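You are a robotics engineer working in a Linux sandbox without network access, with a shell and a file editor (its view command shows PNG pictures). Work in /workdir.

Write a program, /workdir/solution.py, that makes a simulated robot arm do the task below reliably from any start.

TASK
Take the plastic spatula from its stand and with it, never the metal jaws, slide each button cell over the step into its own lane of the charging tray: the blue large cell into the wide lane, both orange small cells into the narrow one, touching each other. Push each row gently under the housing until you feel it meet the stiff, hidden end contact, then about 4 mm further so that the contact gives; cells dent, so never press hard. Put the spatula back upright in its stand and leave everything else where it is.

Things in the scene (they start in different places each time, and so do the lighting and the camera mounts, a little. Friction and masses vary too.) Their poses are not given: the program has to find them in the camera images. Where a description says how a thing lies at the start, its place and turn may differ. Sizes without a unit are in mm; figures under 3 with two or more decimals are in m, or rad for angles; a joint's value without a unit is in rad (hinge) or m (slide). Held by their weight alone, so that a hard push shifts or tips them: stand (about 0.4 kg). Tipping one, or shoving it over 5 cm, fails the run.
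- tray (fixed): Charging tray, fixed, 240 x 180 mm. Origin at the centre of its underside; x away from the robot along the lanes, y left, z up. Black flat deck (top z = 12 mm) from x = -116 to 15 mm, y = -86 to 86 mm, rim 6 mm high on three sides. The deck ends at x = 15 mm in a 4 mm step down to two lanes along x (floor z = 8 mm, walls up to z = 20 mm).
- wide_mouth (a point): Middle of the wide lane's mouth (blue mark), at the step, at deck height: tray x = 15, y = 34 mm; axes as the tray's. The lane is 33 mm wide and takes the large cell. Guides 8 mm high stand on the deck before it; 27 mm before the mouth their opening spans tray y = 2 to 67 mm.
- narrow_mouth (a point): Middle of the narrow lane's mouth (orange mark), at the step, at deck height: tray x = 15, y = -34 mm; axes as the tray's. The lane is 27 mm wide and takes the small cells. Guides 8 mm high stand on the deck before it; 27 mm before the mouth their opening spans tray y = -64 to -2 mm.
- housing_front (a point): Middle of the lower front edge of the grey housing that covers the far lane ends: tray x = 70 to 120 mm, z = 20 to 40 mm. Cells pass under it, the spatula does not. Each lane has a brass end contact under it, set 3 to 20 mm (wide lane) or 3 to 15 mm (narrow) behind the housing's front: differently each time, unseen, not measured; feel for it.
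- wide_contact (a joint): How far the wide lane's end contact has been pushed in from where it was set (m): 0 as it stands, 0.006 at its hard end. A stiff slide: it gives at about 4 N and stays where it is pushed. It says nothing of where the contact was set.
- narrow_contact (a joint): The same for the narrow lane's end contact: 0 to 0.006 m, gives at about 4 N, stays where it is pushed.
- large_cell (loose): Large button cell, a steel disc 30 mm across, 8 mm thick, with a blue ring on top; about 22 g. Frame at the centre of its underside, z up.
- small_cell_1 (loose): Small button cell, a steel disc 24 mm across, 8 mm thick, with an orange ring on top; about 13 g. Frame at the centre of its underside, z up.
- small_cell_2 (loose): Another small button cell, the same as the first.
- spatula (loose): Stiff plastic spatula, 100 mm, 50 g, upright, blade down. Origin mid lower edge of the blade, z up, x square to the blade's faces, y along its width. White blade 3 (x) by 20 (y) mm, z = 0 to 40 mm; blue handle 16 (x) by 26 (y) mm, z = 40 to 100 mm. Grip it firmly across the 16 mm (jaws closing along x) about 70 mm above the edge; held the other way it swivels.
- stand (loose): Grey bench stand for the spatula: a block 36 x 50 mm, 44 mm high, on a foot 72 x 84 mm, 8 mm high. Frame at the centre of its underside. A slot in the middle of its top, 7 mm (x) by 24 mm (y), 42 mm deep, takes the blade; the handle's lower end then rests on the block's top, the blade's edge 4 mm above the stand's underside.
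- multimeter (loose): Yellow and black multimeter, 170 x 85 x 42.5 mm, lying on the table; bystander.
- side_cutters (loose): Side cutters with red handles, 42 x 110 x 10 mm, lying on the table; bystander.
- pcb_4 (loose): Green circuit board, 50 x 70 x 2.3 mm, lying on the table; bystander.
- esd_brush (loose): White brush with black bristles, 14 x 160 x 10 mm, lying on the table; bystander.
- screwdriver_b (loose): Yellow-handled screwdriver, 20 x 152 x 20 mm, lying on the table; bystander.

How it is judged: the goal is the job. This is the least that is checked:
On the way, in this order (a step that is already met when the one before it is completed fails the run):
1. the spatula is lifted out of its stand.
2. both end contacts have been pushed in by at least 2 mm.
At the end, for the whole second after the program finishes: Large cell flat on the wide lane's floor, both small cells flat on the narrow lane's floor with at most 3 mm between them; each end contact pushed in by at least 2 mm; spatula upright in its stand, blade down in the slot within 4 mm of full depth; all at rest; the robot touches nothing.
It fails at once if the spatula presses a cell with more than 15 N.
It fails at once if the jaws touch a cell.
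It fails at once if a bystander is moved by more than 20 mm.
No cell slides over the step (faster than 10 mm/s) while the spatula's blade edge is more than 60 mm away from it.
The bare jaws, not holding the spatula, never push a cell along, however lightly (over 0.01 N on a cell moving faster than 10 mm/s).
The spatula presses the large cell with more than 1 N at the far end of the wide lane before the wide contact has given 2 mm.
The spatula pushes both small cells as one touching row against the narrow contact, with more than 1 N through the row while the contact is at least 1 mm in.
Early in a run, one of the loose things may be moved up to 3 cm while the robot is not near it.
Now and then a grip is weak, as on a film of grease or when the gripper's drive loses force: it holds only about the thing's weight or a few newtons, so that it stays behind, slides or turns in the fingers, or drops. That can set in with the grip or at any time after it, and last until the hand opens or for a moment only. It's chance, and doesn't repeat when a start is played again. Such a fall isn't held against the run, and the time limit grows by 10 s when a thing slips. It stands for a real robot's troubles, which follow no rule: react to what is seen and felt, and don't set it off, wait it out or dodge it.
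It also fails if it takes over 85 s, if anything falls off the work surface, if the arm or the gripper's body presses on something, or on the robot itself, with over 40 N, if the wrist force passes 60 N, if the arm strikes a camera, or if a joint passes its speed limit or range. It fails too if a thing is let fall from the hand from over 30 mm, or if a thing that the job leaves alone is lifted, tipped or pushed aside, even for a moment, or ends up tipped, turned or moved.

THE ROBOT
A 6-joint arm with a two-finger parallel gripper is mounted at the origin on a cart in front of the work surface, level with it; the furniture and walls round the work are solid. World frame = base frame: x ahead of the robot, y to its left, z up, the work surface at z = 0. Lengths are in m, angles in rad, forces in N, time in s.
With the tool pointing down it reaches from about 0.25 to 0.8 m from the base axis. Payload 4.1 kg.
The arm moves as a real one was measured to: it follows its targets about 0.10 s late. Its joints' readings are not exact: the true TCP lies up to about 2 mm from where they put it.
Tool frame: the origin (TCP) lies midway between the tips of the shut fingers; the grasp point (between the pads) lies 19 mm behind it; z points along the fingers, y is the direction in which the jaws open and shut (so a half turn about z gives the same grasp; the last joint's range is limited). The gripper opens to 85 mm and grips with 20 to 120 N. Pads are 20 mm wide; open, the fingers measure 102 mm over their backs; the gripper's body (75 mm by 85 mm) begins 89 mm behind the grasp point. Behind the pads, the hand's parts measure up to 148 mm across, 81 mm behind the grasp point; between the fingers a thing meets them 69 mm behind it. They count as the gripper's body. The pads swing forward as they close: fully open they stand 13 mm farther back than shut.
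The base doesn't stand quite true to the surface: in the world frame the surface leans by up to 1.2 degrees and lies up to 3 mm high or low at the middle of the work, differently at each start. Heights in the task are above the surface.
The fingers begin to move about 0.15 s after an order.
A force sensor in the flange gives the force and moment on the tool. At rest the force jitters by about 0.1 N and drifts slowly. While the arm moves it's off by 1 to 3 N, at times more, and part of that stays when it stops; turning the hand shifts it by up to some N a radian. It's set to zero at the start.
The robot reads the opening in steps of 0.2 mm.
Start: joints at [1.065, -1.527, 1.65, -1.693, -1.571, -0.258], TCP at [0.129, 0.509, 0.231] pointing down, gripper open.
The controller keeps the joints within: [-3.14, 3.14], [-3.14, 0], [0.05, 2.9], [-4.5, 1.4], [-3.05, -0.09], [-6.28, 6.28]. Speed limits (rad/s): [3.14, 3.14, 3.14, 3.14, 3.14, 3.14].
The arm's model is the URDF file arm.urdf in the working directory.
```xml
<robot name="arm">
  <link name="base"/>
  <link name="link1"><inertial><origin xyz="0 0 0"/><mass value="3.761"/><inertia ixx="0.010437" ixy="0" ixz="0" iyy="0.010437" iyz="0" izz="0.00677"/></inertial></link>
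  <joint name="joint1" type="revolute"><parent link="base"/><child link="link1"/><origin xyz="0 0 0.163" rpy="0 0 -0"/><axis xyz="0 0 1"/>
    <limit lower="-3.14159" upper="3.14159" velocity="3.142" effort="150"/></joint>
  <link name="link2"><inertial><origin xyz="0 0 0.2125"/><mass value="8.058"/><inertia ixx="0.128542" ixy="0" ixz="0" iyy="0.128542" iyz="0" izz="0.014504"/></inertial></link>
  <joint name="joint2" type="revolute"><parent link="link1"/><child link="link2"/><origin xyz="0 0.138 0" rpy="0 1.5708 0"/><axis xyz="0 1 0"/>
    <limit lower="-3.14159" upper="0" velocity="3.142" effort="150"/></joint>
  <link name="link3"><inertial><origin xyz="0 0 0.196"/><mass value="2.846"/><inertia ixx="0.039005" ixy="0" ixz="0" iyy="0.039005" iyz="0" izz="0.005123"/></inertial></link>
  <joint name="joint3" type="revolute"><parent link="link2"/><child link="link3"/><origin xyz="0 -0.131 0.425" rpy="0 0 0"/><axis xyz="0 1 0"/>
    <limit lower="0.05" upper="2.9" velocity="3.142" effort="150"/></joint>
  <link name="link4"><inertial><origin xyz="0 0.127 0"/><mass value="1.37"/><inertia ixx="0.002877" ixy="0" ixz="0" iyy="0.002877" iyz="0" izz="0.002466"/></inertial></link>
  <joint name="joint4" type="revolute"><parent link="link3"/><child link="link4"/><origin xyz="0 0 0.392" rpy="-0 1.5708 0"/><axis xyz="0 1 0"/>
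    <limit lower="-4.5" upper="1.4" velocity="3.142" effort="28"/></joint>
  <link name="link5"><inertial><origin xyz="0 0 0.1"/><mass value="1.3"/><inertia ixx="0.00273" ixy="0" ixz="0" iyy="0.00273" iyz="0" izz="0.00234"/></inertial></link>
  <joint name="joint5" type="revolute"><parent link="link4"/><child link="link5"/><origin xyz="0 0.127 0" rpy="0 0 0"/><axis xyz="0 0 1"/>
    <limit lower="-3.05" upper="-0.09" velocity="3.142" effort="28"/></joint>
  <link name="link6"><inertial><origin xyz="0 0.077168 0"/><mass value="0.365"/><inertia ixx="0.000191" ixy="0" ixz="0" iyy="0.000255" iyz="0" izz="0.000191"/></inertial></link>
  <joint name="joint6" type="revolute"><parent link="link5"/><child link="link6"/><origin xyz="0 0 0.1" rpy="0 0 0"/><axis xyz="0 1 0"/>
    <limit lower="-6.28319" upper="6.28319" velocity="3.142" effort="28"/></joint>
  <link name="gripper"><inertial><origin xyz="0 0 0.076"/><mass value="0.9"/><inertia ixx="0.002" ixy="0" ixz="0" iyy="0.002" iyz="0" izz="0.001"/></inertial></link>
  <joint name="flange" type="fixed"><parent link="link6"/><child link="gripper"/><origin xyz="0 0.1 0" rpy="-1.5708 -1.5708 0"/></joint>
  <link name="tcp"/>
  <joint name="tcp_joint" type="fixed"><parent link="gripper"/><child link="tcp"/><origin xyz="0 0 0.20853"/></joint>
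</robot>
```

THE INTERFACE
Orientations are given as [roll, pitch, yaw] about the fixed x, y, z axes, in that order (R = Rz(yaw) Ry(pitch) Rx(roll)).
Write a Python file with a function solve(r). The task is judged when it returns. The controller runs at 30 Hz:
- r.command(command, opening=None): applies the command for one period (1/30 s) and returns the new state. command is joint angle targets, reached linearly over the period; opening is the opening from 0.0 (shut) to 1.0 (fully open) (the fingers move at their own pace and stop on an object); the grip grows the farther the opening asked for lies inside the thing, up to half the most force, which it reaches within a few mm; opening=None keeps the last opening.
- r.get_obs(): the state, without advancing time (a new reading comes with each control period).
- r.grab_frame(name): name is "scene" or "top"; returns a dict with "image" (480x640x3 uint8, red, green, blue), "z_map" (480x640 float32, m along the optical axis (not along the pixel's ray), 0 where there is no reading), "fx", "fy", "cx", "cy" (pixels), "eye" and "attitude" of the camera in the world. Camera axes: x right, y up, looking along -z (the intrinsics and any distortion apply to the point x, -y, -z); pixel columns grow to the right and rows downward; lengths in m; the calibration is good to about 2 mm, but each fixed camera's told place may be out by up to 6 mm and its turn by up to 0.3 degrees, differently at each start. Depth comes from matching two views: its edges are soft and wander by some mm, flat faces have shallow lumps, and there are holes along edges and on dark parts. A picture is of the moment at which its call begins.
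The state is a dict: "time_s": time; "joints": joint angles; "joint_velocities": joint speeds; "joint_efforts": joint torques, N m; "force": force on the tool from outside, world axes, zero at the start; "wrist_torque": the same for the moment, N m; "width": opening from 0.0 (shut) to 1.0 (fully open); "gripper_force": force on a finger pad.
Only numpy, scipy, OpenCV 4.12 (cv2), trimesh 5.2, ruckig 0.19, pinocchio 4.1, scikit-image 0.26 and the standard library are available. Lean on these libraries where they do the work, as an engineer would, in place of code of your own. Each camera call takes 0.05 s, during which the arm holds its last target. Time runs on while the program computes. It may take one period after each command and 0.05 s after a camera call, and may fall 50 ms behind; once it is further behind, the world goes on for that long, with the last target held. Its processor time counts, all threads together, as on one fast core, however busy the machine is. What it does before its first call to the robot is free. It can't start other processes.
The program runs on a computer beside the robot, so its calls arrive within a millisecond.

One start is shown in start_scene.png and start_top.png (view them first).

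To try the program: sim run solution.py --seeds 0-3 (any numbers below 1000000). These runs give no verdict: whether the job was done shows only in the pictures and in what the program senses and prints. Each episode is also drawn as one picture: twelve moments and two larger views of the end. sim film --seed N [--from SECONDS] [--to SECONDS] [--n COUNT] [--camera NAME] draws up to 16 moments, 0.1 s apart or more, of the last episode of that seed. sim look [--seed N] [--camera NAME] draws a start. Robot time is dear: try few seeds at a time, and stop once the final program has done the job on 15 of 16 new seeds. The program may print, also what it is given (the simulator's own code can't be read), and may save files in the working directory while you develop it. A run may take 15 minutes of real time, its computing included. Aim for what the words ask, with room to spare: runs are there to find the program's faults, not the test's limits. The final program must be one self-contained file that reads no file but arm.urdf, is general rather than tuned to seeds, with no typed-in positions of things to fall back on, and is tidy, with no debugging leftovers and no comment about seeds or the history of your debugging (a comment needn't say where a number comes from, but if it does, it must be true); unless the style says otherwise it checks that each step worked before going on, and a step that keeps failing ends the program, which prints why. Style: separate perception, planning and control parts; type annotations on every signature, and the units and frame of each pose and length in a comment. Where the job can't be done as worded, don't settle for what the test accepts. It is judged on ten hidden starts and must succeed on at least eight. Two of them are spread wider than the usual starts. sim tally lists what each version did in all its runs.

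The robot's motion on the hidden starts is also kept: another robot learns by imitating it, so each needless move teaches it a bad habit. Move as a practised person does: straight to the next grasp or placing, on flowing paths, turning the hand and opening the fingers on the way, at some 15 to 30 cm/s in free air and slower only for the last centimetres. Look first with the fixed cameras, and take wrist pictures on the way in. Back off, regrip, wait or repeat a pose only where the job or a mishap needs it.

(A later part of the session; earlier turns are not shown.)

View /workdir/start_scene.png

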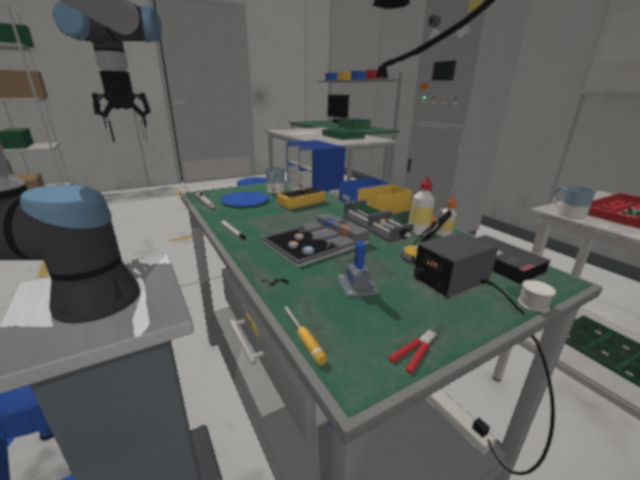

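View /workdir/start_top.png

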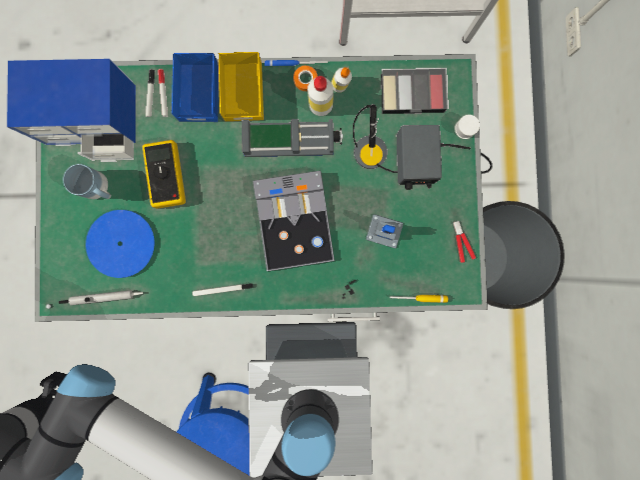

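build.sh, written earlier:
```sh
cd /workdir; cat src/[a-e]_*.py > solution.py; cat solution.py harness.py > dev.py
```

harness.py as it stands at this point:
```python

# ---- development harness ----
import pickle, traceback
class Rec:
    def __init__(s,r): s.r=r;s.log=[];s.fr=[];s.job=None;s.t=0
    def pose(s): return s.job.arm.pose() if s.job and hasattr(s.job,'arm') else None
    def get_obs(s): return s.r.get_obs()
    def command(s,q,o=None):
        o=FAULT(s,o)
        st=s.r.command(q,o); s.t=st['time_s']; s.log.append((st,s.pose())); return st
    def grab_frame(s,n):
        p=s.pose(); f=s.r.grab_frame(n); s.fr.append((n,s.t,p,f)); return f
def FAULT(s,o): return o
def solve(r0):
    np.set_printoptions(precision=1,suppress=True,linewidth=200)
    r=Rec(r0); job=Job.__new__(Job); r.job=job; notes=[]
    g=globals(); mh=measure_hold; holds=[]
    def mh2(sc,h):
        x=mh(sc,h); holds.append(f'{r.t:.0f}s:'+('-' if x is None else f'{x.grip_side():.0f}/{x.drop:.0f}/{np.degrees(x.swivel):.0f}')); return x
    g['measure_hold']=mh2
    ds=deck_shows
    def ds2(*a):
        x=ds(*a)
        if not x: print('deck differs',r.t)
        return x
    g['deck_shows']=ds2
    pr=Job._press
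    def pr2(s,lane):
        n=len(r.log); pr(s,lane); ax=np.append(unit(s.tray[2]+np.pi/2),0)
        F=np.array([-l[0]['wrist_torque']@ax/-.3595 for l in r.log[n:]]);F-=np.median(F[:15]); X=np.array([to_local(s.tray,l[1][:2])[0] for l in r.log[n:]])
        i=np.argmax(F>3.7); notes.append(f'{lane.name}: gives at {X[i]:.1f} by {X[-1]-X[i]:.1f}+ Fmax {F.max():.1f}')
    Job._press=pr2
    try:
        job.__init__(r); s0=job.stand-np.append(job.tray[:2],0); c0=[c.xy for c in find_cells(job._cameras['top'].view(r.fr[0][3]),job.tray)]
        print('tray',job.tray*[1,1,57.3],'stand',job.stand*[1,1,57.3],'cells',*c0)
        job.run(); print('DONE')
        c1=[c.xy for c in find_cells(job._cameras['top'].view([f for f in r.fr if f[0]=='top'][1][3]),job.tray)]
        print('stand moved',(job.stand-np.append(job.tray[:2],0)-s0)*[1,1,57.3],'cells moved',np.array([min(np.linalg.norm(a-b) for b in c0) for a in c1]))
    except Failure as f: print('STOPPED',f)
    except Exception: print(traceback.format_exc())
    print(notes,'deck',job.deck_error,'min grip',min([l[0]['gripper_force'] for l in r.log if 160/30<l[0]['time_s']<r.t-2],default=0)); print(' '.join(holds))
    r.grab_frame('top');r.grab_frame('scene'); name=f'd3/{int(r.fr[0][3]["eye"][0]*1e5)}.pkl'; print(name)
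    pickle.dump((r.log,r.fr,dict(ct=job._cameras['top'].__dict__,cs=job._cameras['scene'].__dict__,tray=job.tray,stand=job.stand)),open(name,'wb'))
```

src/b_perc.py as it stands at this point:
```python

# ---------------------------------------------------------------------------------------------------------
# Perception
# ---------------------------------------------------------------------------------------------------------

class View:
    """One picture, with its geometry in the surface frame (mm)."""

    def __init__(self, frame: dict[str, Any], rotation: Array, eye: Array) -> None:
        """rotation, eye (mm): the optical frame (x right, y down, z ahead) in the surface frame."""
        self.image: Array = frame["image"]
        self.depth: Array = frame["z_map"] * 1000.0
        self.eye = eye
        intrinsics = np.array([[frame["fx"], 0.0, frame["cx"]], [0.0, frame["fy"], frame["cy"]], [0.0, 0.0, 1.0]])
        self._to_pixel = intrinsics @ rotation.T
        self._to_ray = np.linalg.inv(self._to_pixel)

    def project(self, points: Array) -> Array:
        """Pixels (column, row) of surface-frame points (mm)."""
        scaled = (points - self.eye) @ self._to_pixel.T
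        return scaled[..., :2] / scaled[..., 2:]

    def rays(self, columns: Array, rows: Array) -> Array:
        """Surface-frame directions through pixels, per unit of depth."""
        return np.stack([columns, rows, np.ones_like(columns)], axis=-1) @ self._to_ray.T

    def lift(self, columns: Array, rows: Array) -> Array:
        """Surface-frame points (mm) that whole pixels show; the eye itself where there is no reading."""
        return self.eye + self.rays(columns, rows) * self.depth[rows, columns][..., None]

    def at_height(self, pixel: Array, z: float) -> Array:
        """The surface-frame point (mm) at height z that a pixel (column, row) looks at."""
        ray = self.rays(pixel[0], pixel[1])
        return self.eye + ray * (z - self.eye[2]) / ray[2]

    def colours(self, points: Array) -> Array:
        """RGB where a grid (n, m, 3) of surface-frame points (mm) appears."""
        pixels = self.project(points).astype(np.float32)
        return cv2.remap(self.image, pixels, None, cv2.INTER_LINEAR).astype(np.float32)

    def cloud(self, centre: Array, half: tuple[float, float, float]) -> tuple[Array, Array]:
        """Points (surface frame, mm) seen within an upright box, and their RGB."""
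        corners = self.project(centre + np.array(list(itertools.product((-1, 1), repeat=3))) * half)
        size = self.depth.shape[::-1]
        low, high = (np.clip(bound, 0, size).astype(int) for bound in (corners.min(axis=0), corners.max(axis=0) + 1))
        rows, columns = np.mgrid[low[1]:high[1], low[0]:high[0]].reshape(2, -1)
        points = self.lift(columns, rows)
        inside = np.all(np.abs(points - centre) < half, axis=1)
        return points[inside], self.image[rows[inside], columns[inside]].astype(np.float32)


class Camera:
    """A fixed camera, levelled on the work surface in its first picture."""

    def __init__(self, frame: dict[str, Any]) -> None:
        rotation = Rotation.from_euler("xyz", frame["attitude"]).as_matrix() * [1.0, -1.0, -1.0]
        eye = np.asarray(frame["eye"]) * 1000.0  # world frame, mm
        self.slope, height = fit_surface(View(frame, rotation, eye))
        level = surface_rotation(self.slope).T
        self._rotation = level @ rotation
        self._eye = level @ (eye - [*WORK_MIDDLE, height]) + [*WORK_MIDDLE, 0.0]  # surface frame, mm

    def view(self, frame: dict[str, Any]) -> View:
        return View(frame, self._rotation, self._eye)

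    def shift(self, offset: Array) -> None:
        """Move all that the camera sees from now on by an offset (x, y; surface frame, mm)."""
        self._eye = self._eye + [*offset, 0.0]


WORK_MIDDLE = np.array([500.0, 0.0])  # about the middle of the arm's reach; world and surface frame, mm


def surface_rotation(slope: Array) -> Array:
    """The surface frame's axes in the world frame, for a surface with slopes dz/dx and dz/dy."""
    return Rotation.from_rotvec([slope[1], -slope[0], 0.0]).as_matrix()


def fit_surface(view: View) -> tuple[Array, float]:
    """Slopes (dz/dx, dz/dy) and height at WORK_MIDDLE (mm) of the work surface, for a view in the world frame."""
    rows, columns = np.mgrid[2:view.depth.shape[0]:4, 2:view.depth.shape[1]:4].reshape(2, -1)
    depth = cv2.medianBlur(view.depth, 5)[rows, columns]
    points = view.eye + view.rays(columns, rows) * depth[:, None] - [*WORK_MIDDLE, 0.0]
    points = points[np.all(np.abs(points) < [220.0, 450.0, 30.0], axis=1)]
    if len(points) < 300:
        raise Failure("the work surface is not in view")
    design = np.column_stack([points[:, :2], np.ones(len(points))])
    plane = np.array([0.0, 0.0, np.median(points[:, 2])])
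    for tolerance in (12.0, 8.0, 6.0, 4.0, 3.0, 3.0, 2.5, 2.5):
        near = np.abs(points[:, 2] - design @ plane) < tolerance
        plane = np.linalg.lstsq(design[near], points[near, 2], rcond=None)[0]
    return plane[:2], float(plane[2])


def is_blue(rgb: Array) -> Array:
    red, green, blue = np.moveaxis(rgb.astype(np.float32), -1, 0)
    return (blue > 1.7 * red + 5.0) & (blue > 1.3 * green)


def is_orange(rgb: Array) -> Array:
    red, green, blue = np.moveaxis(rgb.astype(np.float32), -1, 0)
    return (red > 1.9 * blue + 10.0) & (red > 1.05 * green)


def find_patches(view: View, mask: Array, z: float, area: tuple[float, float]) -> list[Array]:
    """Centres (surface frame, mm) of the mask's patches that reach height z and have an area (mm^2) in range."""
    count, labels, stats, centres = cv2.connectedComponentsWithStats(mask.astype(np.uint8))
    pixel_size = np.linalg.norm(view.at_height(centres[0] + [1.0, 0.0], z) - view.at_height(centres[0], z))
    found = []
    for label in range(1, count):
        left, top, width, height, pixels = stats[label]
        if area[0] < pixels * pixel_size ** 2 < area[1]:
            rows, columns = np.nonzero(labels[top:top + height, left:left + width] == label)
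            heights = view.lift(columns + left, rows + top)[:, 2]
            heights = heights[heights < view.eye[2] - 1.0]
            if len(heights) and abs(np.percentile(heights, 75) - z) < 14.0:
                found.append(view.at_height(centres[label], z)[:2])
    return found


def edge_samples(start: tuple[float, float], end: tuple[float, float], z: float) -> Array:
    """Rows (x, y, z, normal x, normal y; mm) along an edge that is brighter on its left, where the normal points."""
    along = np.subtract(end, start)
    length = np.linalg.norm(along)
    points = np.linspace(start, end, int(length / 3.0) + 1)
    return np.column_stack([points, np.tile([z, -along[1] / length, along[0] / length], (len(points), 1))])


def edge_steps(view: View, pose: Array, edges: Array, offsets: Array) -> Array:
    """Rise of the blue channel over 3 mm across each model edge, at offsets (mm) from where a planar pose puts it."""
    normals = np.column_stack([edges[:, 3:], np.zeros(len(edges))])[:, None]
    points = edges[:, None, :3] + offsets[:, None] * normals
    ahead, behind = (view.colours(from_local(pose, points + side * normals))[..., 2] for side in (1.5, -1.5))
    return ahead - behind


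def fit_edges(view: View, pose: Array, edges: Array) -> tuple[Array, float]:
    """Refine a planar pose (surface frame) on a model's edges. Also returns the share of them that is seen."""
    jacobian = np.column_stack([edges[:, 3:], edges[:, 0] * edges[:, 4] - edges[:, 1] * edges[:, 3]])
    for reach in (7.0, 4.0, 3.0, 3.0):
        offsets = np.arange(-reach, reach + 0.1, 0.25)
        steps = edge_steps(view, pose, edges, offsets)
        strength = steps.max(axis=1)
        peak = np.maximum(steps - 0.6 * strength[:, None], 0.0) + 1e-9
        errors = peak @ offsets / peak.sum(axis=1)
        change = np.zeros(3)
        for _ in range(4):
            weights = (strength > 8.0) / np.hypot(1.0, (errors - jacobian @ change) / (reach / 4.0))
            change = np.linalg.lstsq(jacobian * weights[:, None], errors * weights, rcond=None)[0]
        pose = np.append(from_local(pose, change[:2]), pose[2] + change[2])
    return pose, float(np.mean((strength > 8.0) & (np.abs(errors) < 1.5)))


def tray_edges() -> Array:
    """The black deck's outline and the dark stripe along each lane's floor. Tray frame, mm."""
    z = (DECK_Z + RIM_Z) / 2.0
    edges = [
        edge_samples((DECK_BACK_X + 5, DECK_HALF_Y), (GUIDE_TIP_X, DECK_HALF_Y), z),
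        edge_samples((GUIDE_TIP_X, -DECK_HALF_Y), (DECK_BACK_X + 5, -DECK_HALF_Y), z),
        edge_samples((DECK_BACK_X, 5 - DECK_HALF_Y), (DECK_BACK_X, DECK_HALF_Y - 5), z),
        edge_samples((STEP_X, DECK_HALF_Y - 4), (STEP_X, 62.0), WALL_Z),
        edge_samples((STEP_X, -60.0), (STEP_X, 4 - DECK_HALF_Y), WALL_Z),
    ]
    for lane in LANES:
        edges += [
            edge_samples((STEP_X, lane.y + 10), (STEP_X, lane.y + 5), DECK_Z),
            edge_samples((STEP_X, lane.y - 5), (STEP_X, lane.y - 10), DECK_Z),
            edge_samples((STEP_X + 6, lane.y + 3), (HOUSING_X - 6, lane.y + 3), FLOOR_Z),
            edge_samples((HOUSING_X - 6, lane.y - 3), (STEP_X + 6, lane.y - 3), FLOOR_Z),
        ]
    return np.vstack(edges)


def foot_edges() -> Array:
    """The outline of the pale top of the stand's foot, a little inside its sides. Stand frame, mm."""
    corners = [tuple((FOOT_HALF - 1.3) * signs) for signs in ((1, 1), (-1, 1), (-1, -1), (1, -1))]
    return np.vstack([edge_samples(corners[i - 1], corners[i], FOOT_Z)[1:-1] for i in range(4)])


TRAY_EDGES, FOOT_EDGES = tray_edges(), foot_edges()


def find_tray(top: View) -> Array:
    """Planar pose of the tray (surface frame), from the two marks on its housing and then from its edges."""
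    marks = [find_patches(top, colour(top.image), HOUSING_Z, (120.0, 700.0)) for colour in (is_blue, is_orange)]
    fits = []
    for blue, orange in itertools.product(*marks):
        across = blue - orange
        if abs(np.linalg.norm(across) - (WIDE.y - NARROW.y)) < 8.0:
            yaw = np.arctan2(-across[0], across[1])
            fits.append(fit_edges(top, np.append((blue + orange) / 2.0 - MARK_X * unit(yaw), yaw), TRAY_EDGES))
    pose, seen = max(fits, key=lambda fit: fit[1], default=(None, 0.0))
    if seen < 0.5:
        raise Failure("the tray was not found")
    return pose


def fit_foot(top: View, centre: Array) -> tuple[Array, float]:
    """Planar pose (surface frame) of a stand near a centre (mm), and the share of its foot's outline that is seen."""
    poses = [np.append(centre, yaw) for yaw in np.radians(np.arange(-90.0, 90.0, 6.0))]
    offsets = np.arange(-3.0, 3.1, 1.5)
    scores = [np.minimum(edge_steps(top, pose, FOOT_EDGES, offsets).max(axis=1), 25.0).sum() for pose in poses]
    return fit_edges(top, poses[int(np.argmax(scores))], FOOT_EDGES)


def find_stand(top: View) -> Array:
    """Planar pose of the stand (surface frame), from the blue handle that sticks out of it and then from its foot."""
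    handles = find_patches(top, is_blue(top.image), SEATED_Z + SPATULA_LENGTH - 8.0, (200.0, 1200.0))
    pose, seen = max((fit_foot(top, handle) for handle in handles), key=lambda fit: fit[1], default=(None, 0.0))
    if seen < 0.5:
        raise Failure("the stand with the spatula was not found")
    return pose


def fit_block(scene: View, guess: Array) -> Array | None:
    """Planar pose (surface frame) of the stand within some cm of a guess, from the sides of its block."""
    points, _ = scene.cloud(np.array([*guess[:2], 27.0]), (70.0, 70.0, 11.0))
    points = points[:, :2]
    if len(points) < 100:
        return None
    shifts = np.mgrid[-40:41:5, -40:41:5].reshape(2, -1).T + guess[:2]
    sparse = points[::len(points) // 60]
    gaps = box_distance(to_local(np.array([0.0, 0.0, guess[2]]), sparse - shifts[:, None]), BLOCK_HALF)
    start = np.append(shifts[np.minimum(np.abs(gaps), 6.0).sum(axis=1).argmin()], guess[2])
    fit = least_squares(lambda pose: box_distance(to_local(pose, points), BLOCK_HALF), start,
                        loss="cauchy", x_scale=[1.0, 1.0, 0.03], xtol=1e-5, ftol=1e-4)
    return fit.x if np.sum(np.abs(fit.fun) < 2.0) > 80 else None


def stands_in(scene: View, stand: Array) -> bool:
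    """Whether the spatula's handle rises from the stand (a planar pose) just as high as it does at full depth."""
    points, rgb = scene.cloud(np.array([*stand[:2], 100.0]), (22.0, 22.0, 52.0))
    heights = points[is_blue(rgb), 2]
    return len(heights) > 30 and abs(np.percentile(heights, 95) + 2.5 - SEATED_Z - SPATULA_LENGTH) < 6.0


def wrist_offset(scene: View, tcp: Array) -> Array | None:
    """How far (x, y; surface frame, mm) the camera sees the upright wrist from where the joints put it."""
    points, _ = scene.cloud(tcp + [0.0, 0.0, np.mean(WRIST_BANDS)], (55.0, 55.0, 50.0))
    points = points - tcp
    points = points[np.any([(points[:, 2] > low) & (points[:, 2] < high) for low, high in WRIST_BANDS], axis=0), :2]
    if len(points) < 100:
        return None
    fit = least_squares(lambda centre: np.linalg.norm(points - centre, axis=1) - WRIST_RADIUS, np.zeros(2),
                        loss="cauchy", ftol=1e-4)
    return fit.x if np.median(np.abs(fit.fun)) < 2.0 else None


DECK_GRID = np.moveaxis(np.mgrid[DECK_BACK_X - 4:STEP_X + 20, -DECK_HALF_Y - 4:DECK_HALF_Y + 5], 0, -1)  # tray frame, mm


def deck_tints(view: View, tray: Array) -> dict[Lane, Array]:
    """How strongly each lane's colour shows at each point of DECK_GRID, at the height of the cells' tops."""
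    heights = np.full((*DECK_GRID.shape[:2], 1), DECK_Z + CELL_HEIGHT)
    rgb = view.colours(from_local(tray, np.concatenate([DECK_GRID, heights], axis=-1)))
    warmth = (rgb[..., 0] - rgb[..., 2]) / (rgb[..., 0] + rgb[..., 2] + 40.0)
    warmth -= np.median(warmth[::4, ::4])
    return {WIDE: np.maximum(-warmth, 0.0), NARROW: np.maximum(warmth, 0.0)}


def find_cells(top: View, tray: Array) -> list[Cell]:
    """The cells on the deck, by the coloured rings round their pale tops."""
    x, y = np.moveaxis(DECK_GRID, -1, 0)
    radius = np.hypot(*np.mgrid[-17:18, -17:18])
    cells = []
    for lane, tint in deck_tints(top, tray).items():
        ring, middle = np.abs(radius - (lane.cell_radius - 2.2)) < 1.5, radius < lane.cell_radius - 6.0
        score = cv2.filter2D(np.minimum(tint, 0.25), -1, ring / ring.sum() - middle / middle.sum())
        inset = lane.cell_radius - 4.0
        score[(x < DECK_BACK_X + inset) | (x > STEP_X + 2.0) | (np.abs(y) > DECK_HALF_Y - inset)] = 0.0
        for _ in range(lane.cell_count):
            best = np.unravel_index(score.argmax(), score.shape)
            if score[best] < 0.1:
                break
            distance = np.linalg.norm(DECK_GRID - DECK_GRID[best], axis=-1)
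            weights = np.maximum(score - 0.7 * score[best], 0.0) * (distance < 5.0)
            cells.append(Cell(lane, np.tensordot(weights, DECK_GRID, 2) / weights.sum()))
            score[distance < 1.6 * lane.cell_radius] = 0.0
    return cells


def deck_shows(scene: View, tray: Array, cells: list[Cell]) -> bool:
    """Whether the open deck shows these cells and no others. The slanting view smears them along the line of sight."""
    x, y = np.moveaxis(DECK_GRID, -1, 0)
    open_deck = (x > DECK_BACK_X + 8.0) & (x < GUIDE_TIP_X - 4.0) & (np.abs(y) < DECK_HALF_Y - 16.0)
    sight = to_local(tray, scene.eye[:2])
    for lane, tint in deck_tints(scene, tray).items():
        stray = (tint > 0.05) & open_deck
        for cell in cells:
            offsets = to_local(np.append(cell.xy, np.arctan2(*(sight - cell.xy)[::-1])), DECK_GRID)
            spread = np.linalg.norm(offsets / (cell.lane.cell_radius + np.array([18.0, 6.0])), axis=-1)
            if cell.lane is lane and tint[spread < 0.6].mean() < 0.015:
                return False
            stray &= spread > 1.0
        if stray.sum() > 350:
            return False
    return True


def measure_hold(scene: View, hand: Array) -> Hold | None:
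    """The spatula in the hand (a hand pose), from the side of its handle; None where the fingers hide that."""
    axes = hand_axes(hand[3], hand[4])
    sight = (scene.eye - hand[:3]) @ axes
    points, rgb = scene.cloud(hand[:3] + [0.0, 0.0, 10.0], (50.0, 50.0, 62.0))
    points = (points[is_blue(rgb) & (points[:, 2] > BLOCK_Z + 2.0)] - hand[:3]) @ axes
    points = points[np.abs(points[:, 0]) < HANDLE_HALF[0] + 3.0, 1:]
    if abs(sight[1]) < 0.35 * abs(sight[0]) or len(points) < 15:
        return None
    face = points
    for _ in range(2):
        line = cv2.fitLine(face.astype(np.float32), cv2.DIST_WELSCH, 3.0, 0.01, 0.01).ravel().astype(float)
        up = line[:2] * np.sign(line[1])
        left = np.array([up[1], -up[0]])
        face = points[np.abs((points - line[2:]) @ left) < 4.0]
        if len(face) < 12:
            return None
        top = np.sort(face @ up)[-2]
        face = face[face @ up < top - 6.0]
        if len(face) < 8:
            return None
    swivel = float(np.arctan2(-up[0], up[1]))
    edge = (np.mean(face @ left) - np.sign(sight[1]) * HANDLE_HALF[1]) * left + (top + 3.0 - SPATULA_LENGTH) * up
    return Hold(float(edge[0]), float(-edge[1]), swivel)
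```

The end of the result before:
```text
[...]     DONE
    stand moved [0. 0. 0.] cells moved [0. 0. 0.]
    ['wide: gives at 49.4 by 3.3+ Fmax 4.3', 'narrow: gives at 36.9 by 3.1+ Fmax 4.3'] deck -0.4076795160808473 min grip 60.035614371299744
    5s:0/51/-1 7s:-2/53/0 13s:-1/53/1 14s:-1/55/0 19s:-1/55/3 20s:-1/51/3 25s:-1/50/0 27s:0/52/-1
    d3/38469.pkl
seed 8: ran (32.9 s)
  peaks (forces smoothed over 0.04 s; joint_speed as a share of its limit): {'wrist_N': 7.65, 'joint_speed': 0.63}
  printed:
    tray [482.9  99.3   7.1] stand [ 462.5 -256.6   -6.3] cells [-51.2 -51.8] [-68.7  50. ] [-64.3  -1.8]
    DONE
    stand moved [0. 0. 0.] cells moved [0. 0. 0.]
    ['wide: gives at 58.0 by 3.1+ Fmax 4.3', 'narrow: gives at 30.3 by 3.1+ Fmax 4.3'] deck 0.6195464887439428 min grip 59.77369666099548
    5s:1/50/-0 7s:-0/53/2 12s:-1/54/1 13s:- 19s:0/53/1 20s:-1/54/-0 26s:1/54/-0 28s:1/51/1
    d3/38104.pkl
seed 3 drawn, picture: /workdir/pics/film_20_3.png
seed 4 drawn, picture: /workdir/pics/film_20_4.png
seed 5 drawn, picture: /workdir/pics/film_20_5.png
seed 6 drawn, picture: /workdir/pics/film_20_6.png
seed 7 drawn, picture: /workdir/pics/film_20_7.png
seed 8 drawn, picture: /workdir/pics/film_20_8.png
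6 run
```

```bash
cd /workdir; python - <<'E'
p='harness.py';s=open(p).read()
s=s.replace("def FAULT(s,o): return o",'''def FAULT(s,o):
    f=eval(open('fault.txt').read()).get(int(s.fr[0][3]["eye"][0]*1e5)) if not hasattr(s,'f') else s.f
    s.f=f; s.fake=False
    if f is None or s.t<f[0]: return o
    if not hasattr(s,'on'): s.on=s.t; print('FAULT',f)
    if s.t>s.on+f[1] or (o>0.2 and s.t>s.on+.6): s.f=None; return o
    s.fake=f[3]
    return max(o,f[2]/85)''')
s=s.replace("s.log.append((st,s.pose())); return st","s.log.append((dict(st),s.pose()))\n        if s.fake and st['width']<.21: st=dict(st,gripper_force=60.)\n        return st")
s=s.replace("n=len(r.log); pr(s,lane); ax","n=len(r.log); pr(s,lane); goal=to_local(s.tray,s.arm.goal[:2])[0]; ax").replace("{X[-1]-X[i]:.1f}+","{goal-.3-X[i]:.1f}")
open(p,'w').write(s)
p='src/b_perc.py';s=open(p).read()
s=s.replace('''    edge = (np.mean(face @ left) - np.sign(sight[1]) * HANDLE_HALF[1]) * left + (top + 3.0 - SPATULA_LENGTH) * up''','''    top += np.linalg.norm(sight) / 190.0  # blur takes the colour out of the last pixel or two
    edge = (np.mean(face @ left) - np.sign(sight[1]) * HANDLE_HALF[1]) * left + (top - SPATULA_LENGTH) * up''')
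open(p,'w').write(s)
E
cat > fault.txt <<'E'
{39671:(3.5,99,16.2,True),41842:(5.9,.05,16.6,True),37743:(5.9,.5,19,True),37026:(9.5,99,15.7,False),41407:(9.5,99,16.2,True),37314:(24.6,.05,16.6,True)}
E
sh build.sh; sim run dev.py --seeds 0-5
```

```text
seed 0: ran (36.4 s)
  peaks (forces smoothed over 0.04 s; joint_speed as a share of its limit): {'wrist_N': 7.51, 'joint_speed': 0.43}
  printed:
    tray [535.1 192.2 -12.6] stand [ 489.1 -143.3    7.6] cells [-51.3  45.9] [-58.4   2.5] [-81.5 -46.6]
    FAULT (3.5, 99, 16.2, True)
    5.3 s: the spatula has moved in the fingers
    DONE
    stand moved [0. 0. 0.] cells moved [0. 0. 0.]
    ['wide: gives at 56.3 by 4.2 Fmax 4.3', 'narrow: gives at 36.0 by 4.3 Fmax 4.3'] deck -0.8284966506018137 min grip 0.0
    5s:1/89/0 5s:8/109/-6 5s:13/107/-10 5s:13/107/-11 6s:3/109/-2 6s:10/108/-8 6s:9/108/-7 10s:1/49/2 12s:-0/50/4 18s:-1/53/-0 19s:0/50/-2 23s:-1/51/1 24s:1/49/6 30s:-1/53/-0 32s:0/50/1
    d3/39671.pkl
seed 1: ran (36.35 s)
  peaks (forces smoothed over 0.04 s; joint_speed as a share of its limit): {'wrist_N': 7.51, 'joint_speed': 0.56}
  printed:
    tray [498.7 137.4  11.3] stand [ 446.3 -229.    -0.7] cells [-79.8 -45.7] [-50.8  -1. ] [-53.4  51.6]
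    FAULT (5.9, 0.05, 16.6, True)
    7.3 s: the spatula has moved in the fingers
    DONE
    stand moved [0. 0. 0.] cells moved [0. 0. 0.]
    ['wide: gives at 48.0 by 4.2 Fmax 4.3', 'narrow: gives at 29.9 by 4.2 Fmax 4.3'] deck 0.0923075709726433 min grip 0.0
    5s:0/50/1 7s:-2/63/0 7s:-4/63/4 7s:-2/63/-0 7s:-3/62/2 8s:-3/65/2 8s:-3/64/5 8s:-3/64/4 10s:-1/50/4 10s:-1/52/3 10s:0/51/5 11s:-1/51/-0 15s:3/47/2 16s:- 23s:2/50/4 24s:-2/51/-1 29s:1/50/5 31s:2/52/1 32s:3/51/3 32s:2/51/2 32s:2/51/0
    d3/41842.pkl
seed 2: ran (9.03 s)
  peaks (forces smoothed over 0.04 s; joint_speed as a share of its limit): {'wrist_N': 5.16, 'joint_speed': 0.37}
  printed:
    tray [505.  107.  -10.6] stand [ 454.9 -202.2   17.9] cells [-60.3  46.8] [-73.2  -5.8] [-48.  -42.7]
    FAULT (5.9, 0.5, 19, True)
    6.7 s: the spatula has left the fingers
    STOPPED the spatula has fallen
    [] deck None min grip 59.9369877576828
    5s:1/48/-1
    d3/37743.pkl
seed 3: ran (39.94 s, 0.06 s of it while the program computed)
  peaks (forces smoothed over 0.04 s; joint_speed as a share of its limit): {'wrist_N': 7.6, 'joint_speed': 0.62}
  printed:
    tray [468.5 146.    1.9] stand [ 432.  -187.    -9.2] cells [-53.6 -46.7] [-45.3  49.7] [-62.7  -4.4]
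    FAULT (9.5, 99, 15.7, False)
    9.7 s: the grip has gone weak
    DONE
    stand moved [0. 0. 0.] cells moved [0. 0. 0.]
    ['narrow: gives at 31.2 by 4.1 Fmax 4.2', 'wide: gives at 45.1 by 4.2 Fmax 4.2'] deck -1.2273822512160635 min grip 0.0
    5s:1/50/0 7s:-1/53/4 10s:-0/53/-5 10s:-2/53/-6 10s:-1/52/-3 13s:-1/53/-5 13s:0/53/-6 13s:-1/52/-4 15s:-1/52/1 19s:0/53/-1 20s:0/50/-3 26s:1/51/-9 27s:- 33s:1/53/0 35s:2/51/-1 35s:2/50/-2 35s:2/50/-1 35s:2/50/-0
    d3/37026.pkl
seed 4: ran (42.53 s)
  peaks (forces smoothed over 0.04 s; joint_speed as a share of its limit): {'wrist_N': 8.45, 'joint_speed': 0.42}
  printed:
    tray [536.5 174.3 -11. ] stand [ 494.  -131.9    7.3] cells [-65.3  47.2] [-51.9  -4.1] [-79.4 -46.5]
    FAULT (9.5, 99, 16.2, True)
    13.6 s: the spatula has moved in the fingers
    DONE
    stand moved [-0.  0.  0.] cells moved [0. 0. 0.]
    ['wide: gives at 52.8 by 4.5 Fmax 5.2', 'narrow: gives at 29.4 by 4.2 Fmax 4.2', 'wide: gives at 55.8 by 4.3 Fmax 6.4'] deck 0.1713721827227772 min grip 0.0
    5s:0/51/1 7s:-3/50/3 13s:-2/63/6 14s:-4/80/8 14s:-0/80/-1 14s:-3/82/4 14s:-4/76/7 14s:-5/77/9 14s:-4/78/6 18s:-1/51/5 18s:-0/51/3 18s:0/49/7 20s:-1/52/-2 25s:-1/51/4 26s:-1/50/-3 31s:-1/49/4 32s:-2/50/-4 36s:-1/52/-2 38s:0/50/0
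    d3/41407.pkl
seed 5: ran (30.72 s)
  peaks (forces smoothed over 0.04 s; joint_speed as a share of its limit): {'wrist_N': 6.91, 'joint_speed': 0.59}
  printed:
    tray [539.9 158.1  -5.7] stand [ 463.7 -205.3   17.1] cells [-65.5  -5.6] [-43.1  47.4] [-48.3 -47.6]
    FAULT (24.6, 0.05, 16.6, True)
    DONE
    stand moved [0. 0. 0.] cells moved [0. 0. 0.]
    ['wide: gives at 43.3 by 4.0 Fmax 4.4', 'narrow: gives at 29.4 by 4.2 Fmax 4.3'] deck 0.5878497575660759 min grip 0.0
    5s:0/52/3 7s:1/50/2 13s:-1/53/2 14s:-4/50/-6 18s:-2/53/-1 19s:-2/51/3 24s:-2/53/-0 26s:-0/65/4 26s:-0/64/5 26s:0/65/2 26s:-0/64/4
    d3/37314.pkl
seed 0 drawn, picture: /workdir/pics/film_26_0.png
seed 1 drawn, picture: /workdir/pics/film_26_1.png
seed 2 drawn, picture: /workdir/pics/film_26_2.png
seed 3 drawn, picture: /workdir/pics/film_26_3.png
seed 4 drawn, picture: /workdir/pics/film_26_4.png
seed 5 drawn, picture: /workdir/pics/film_26_5.png
6 run
```

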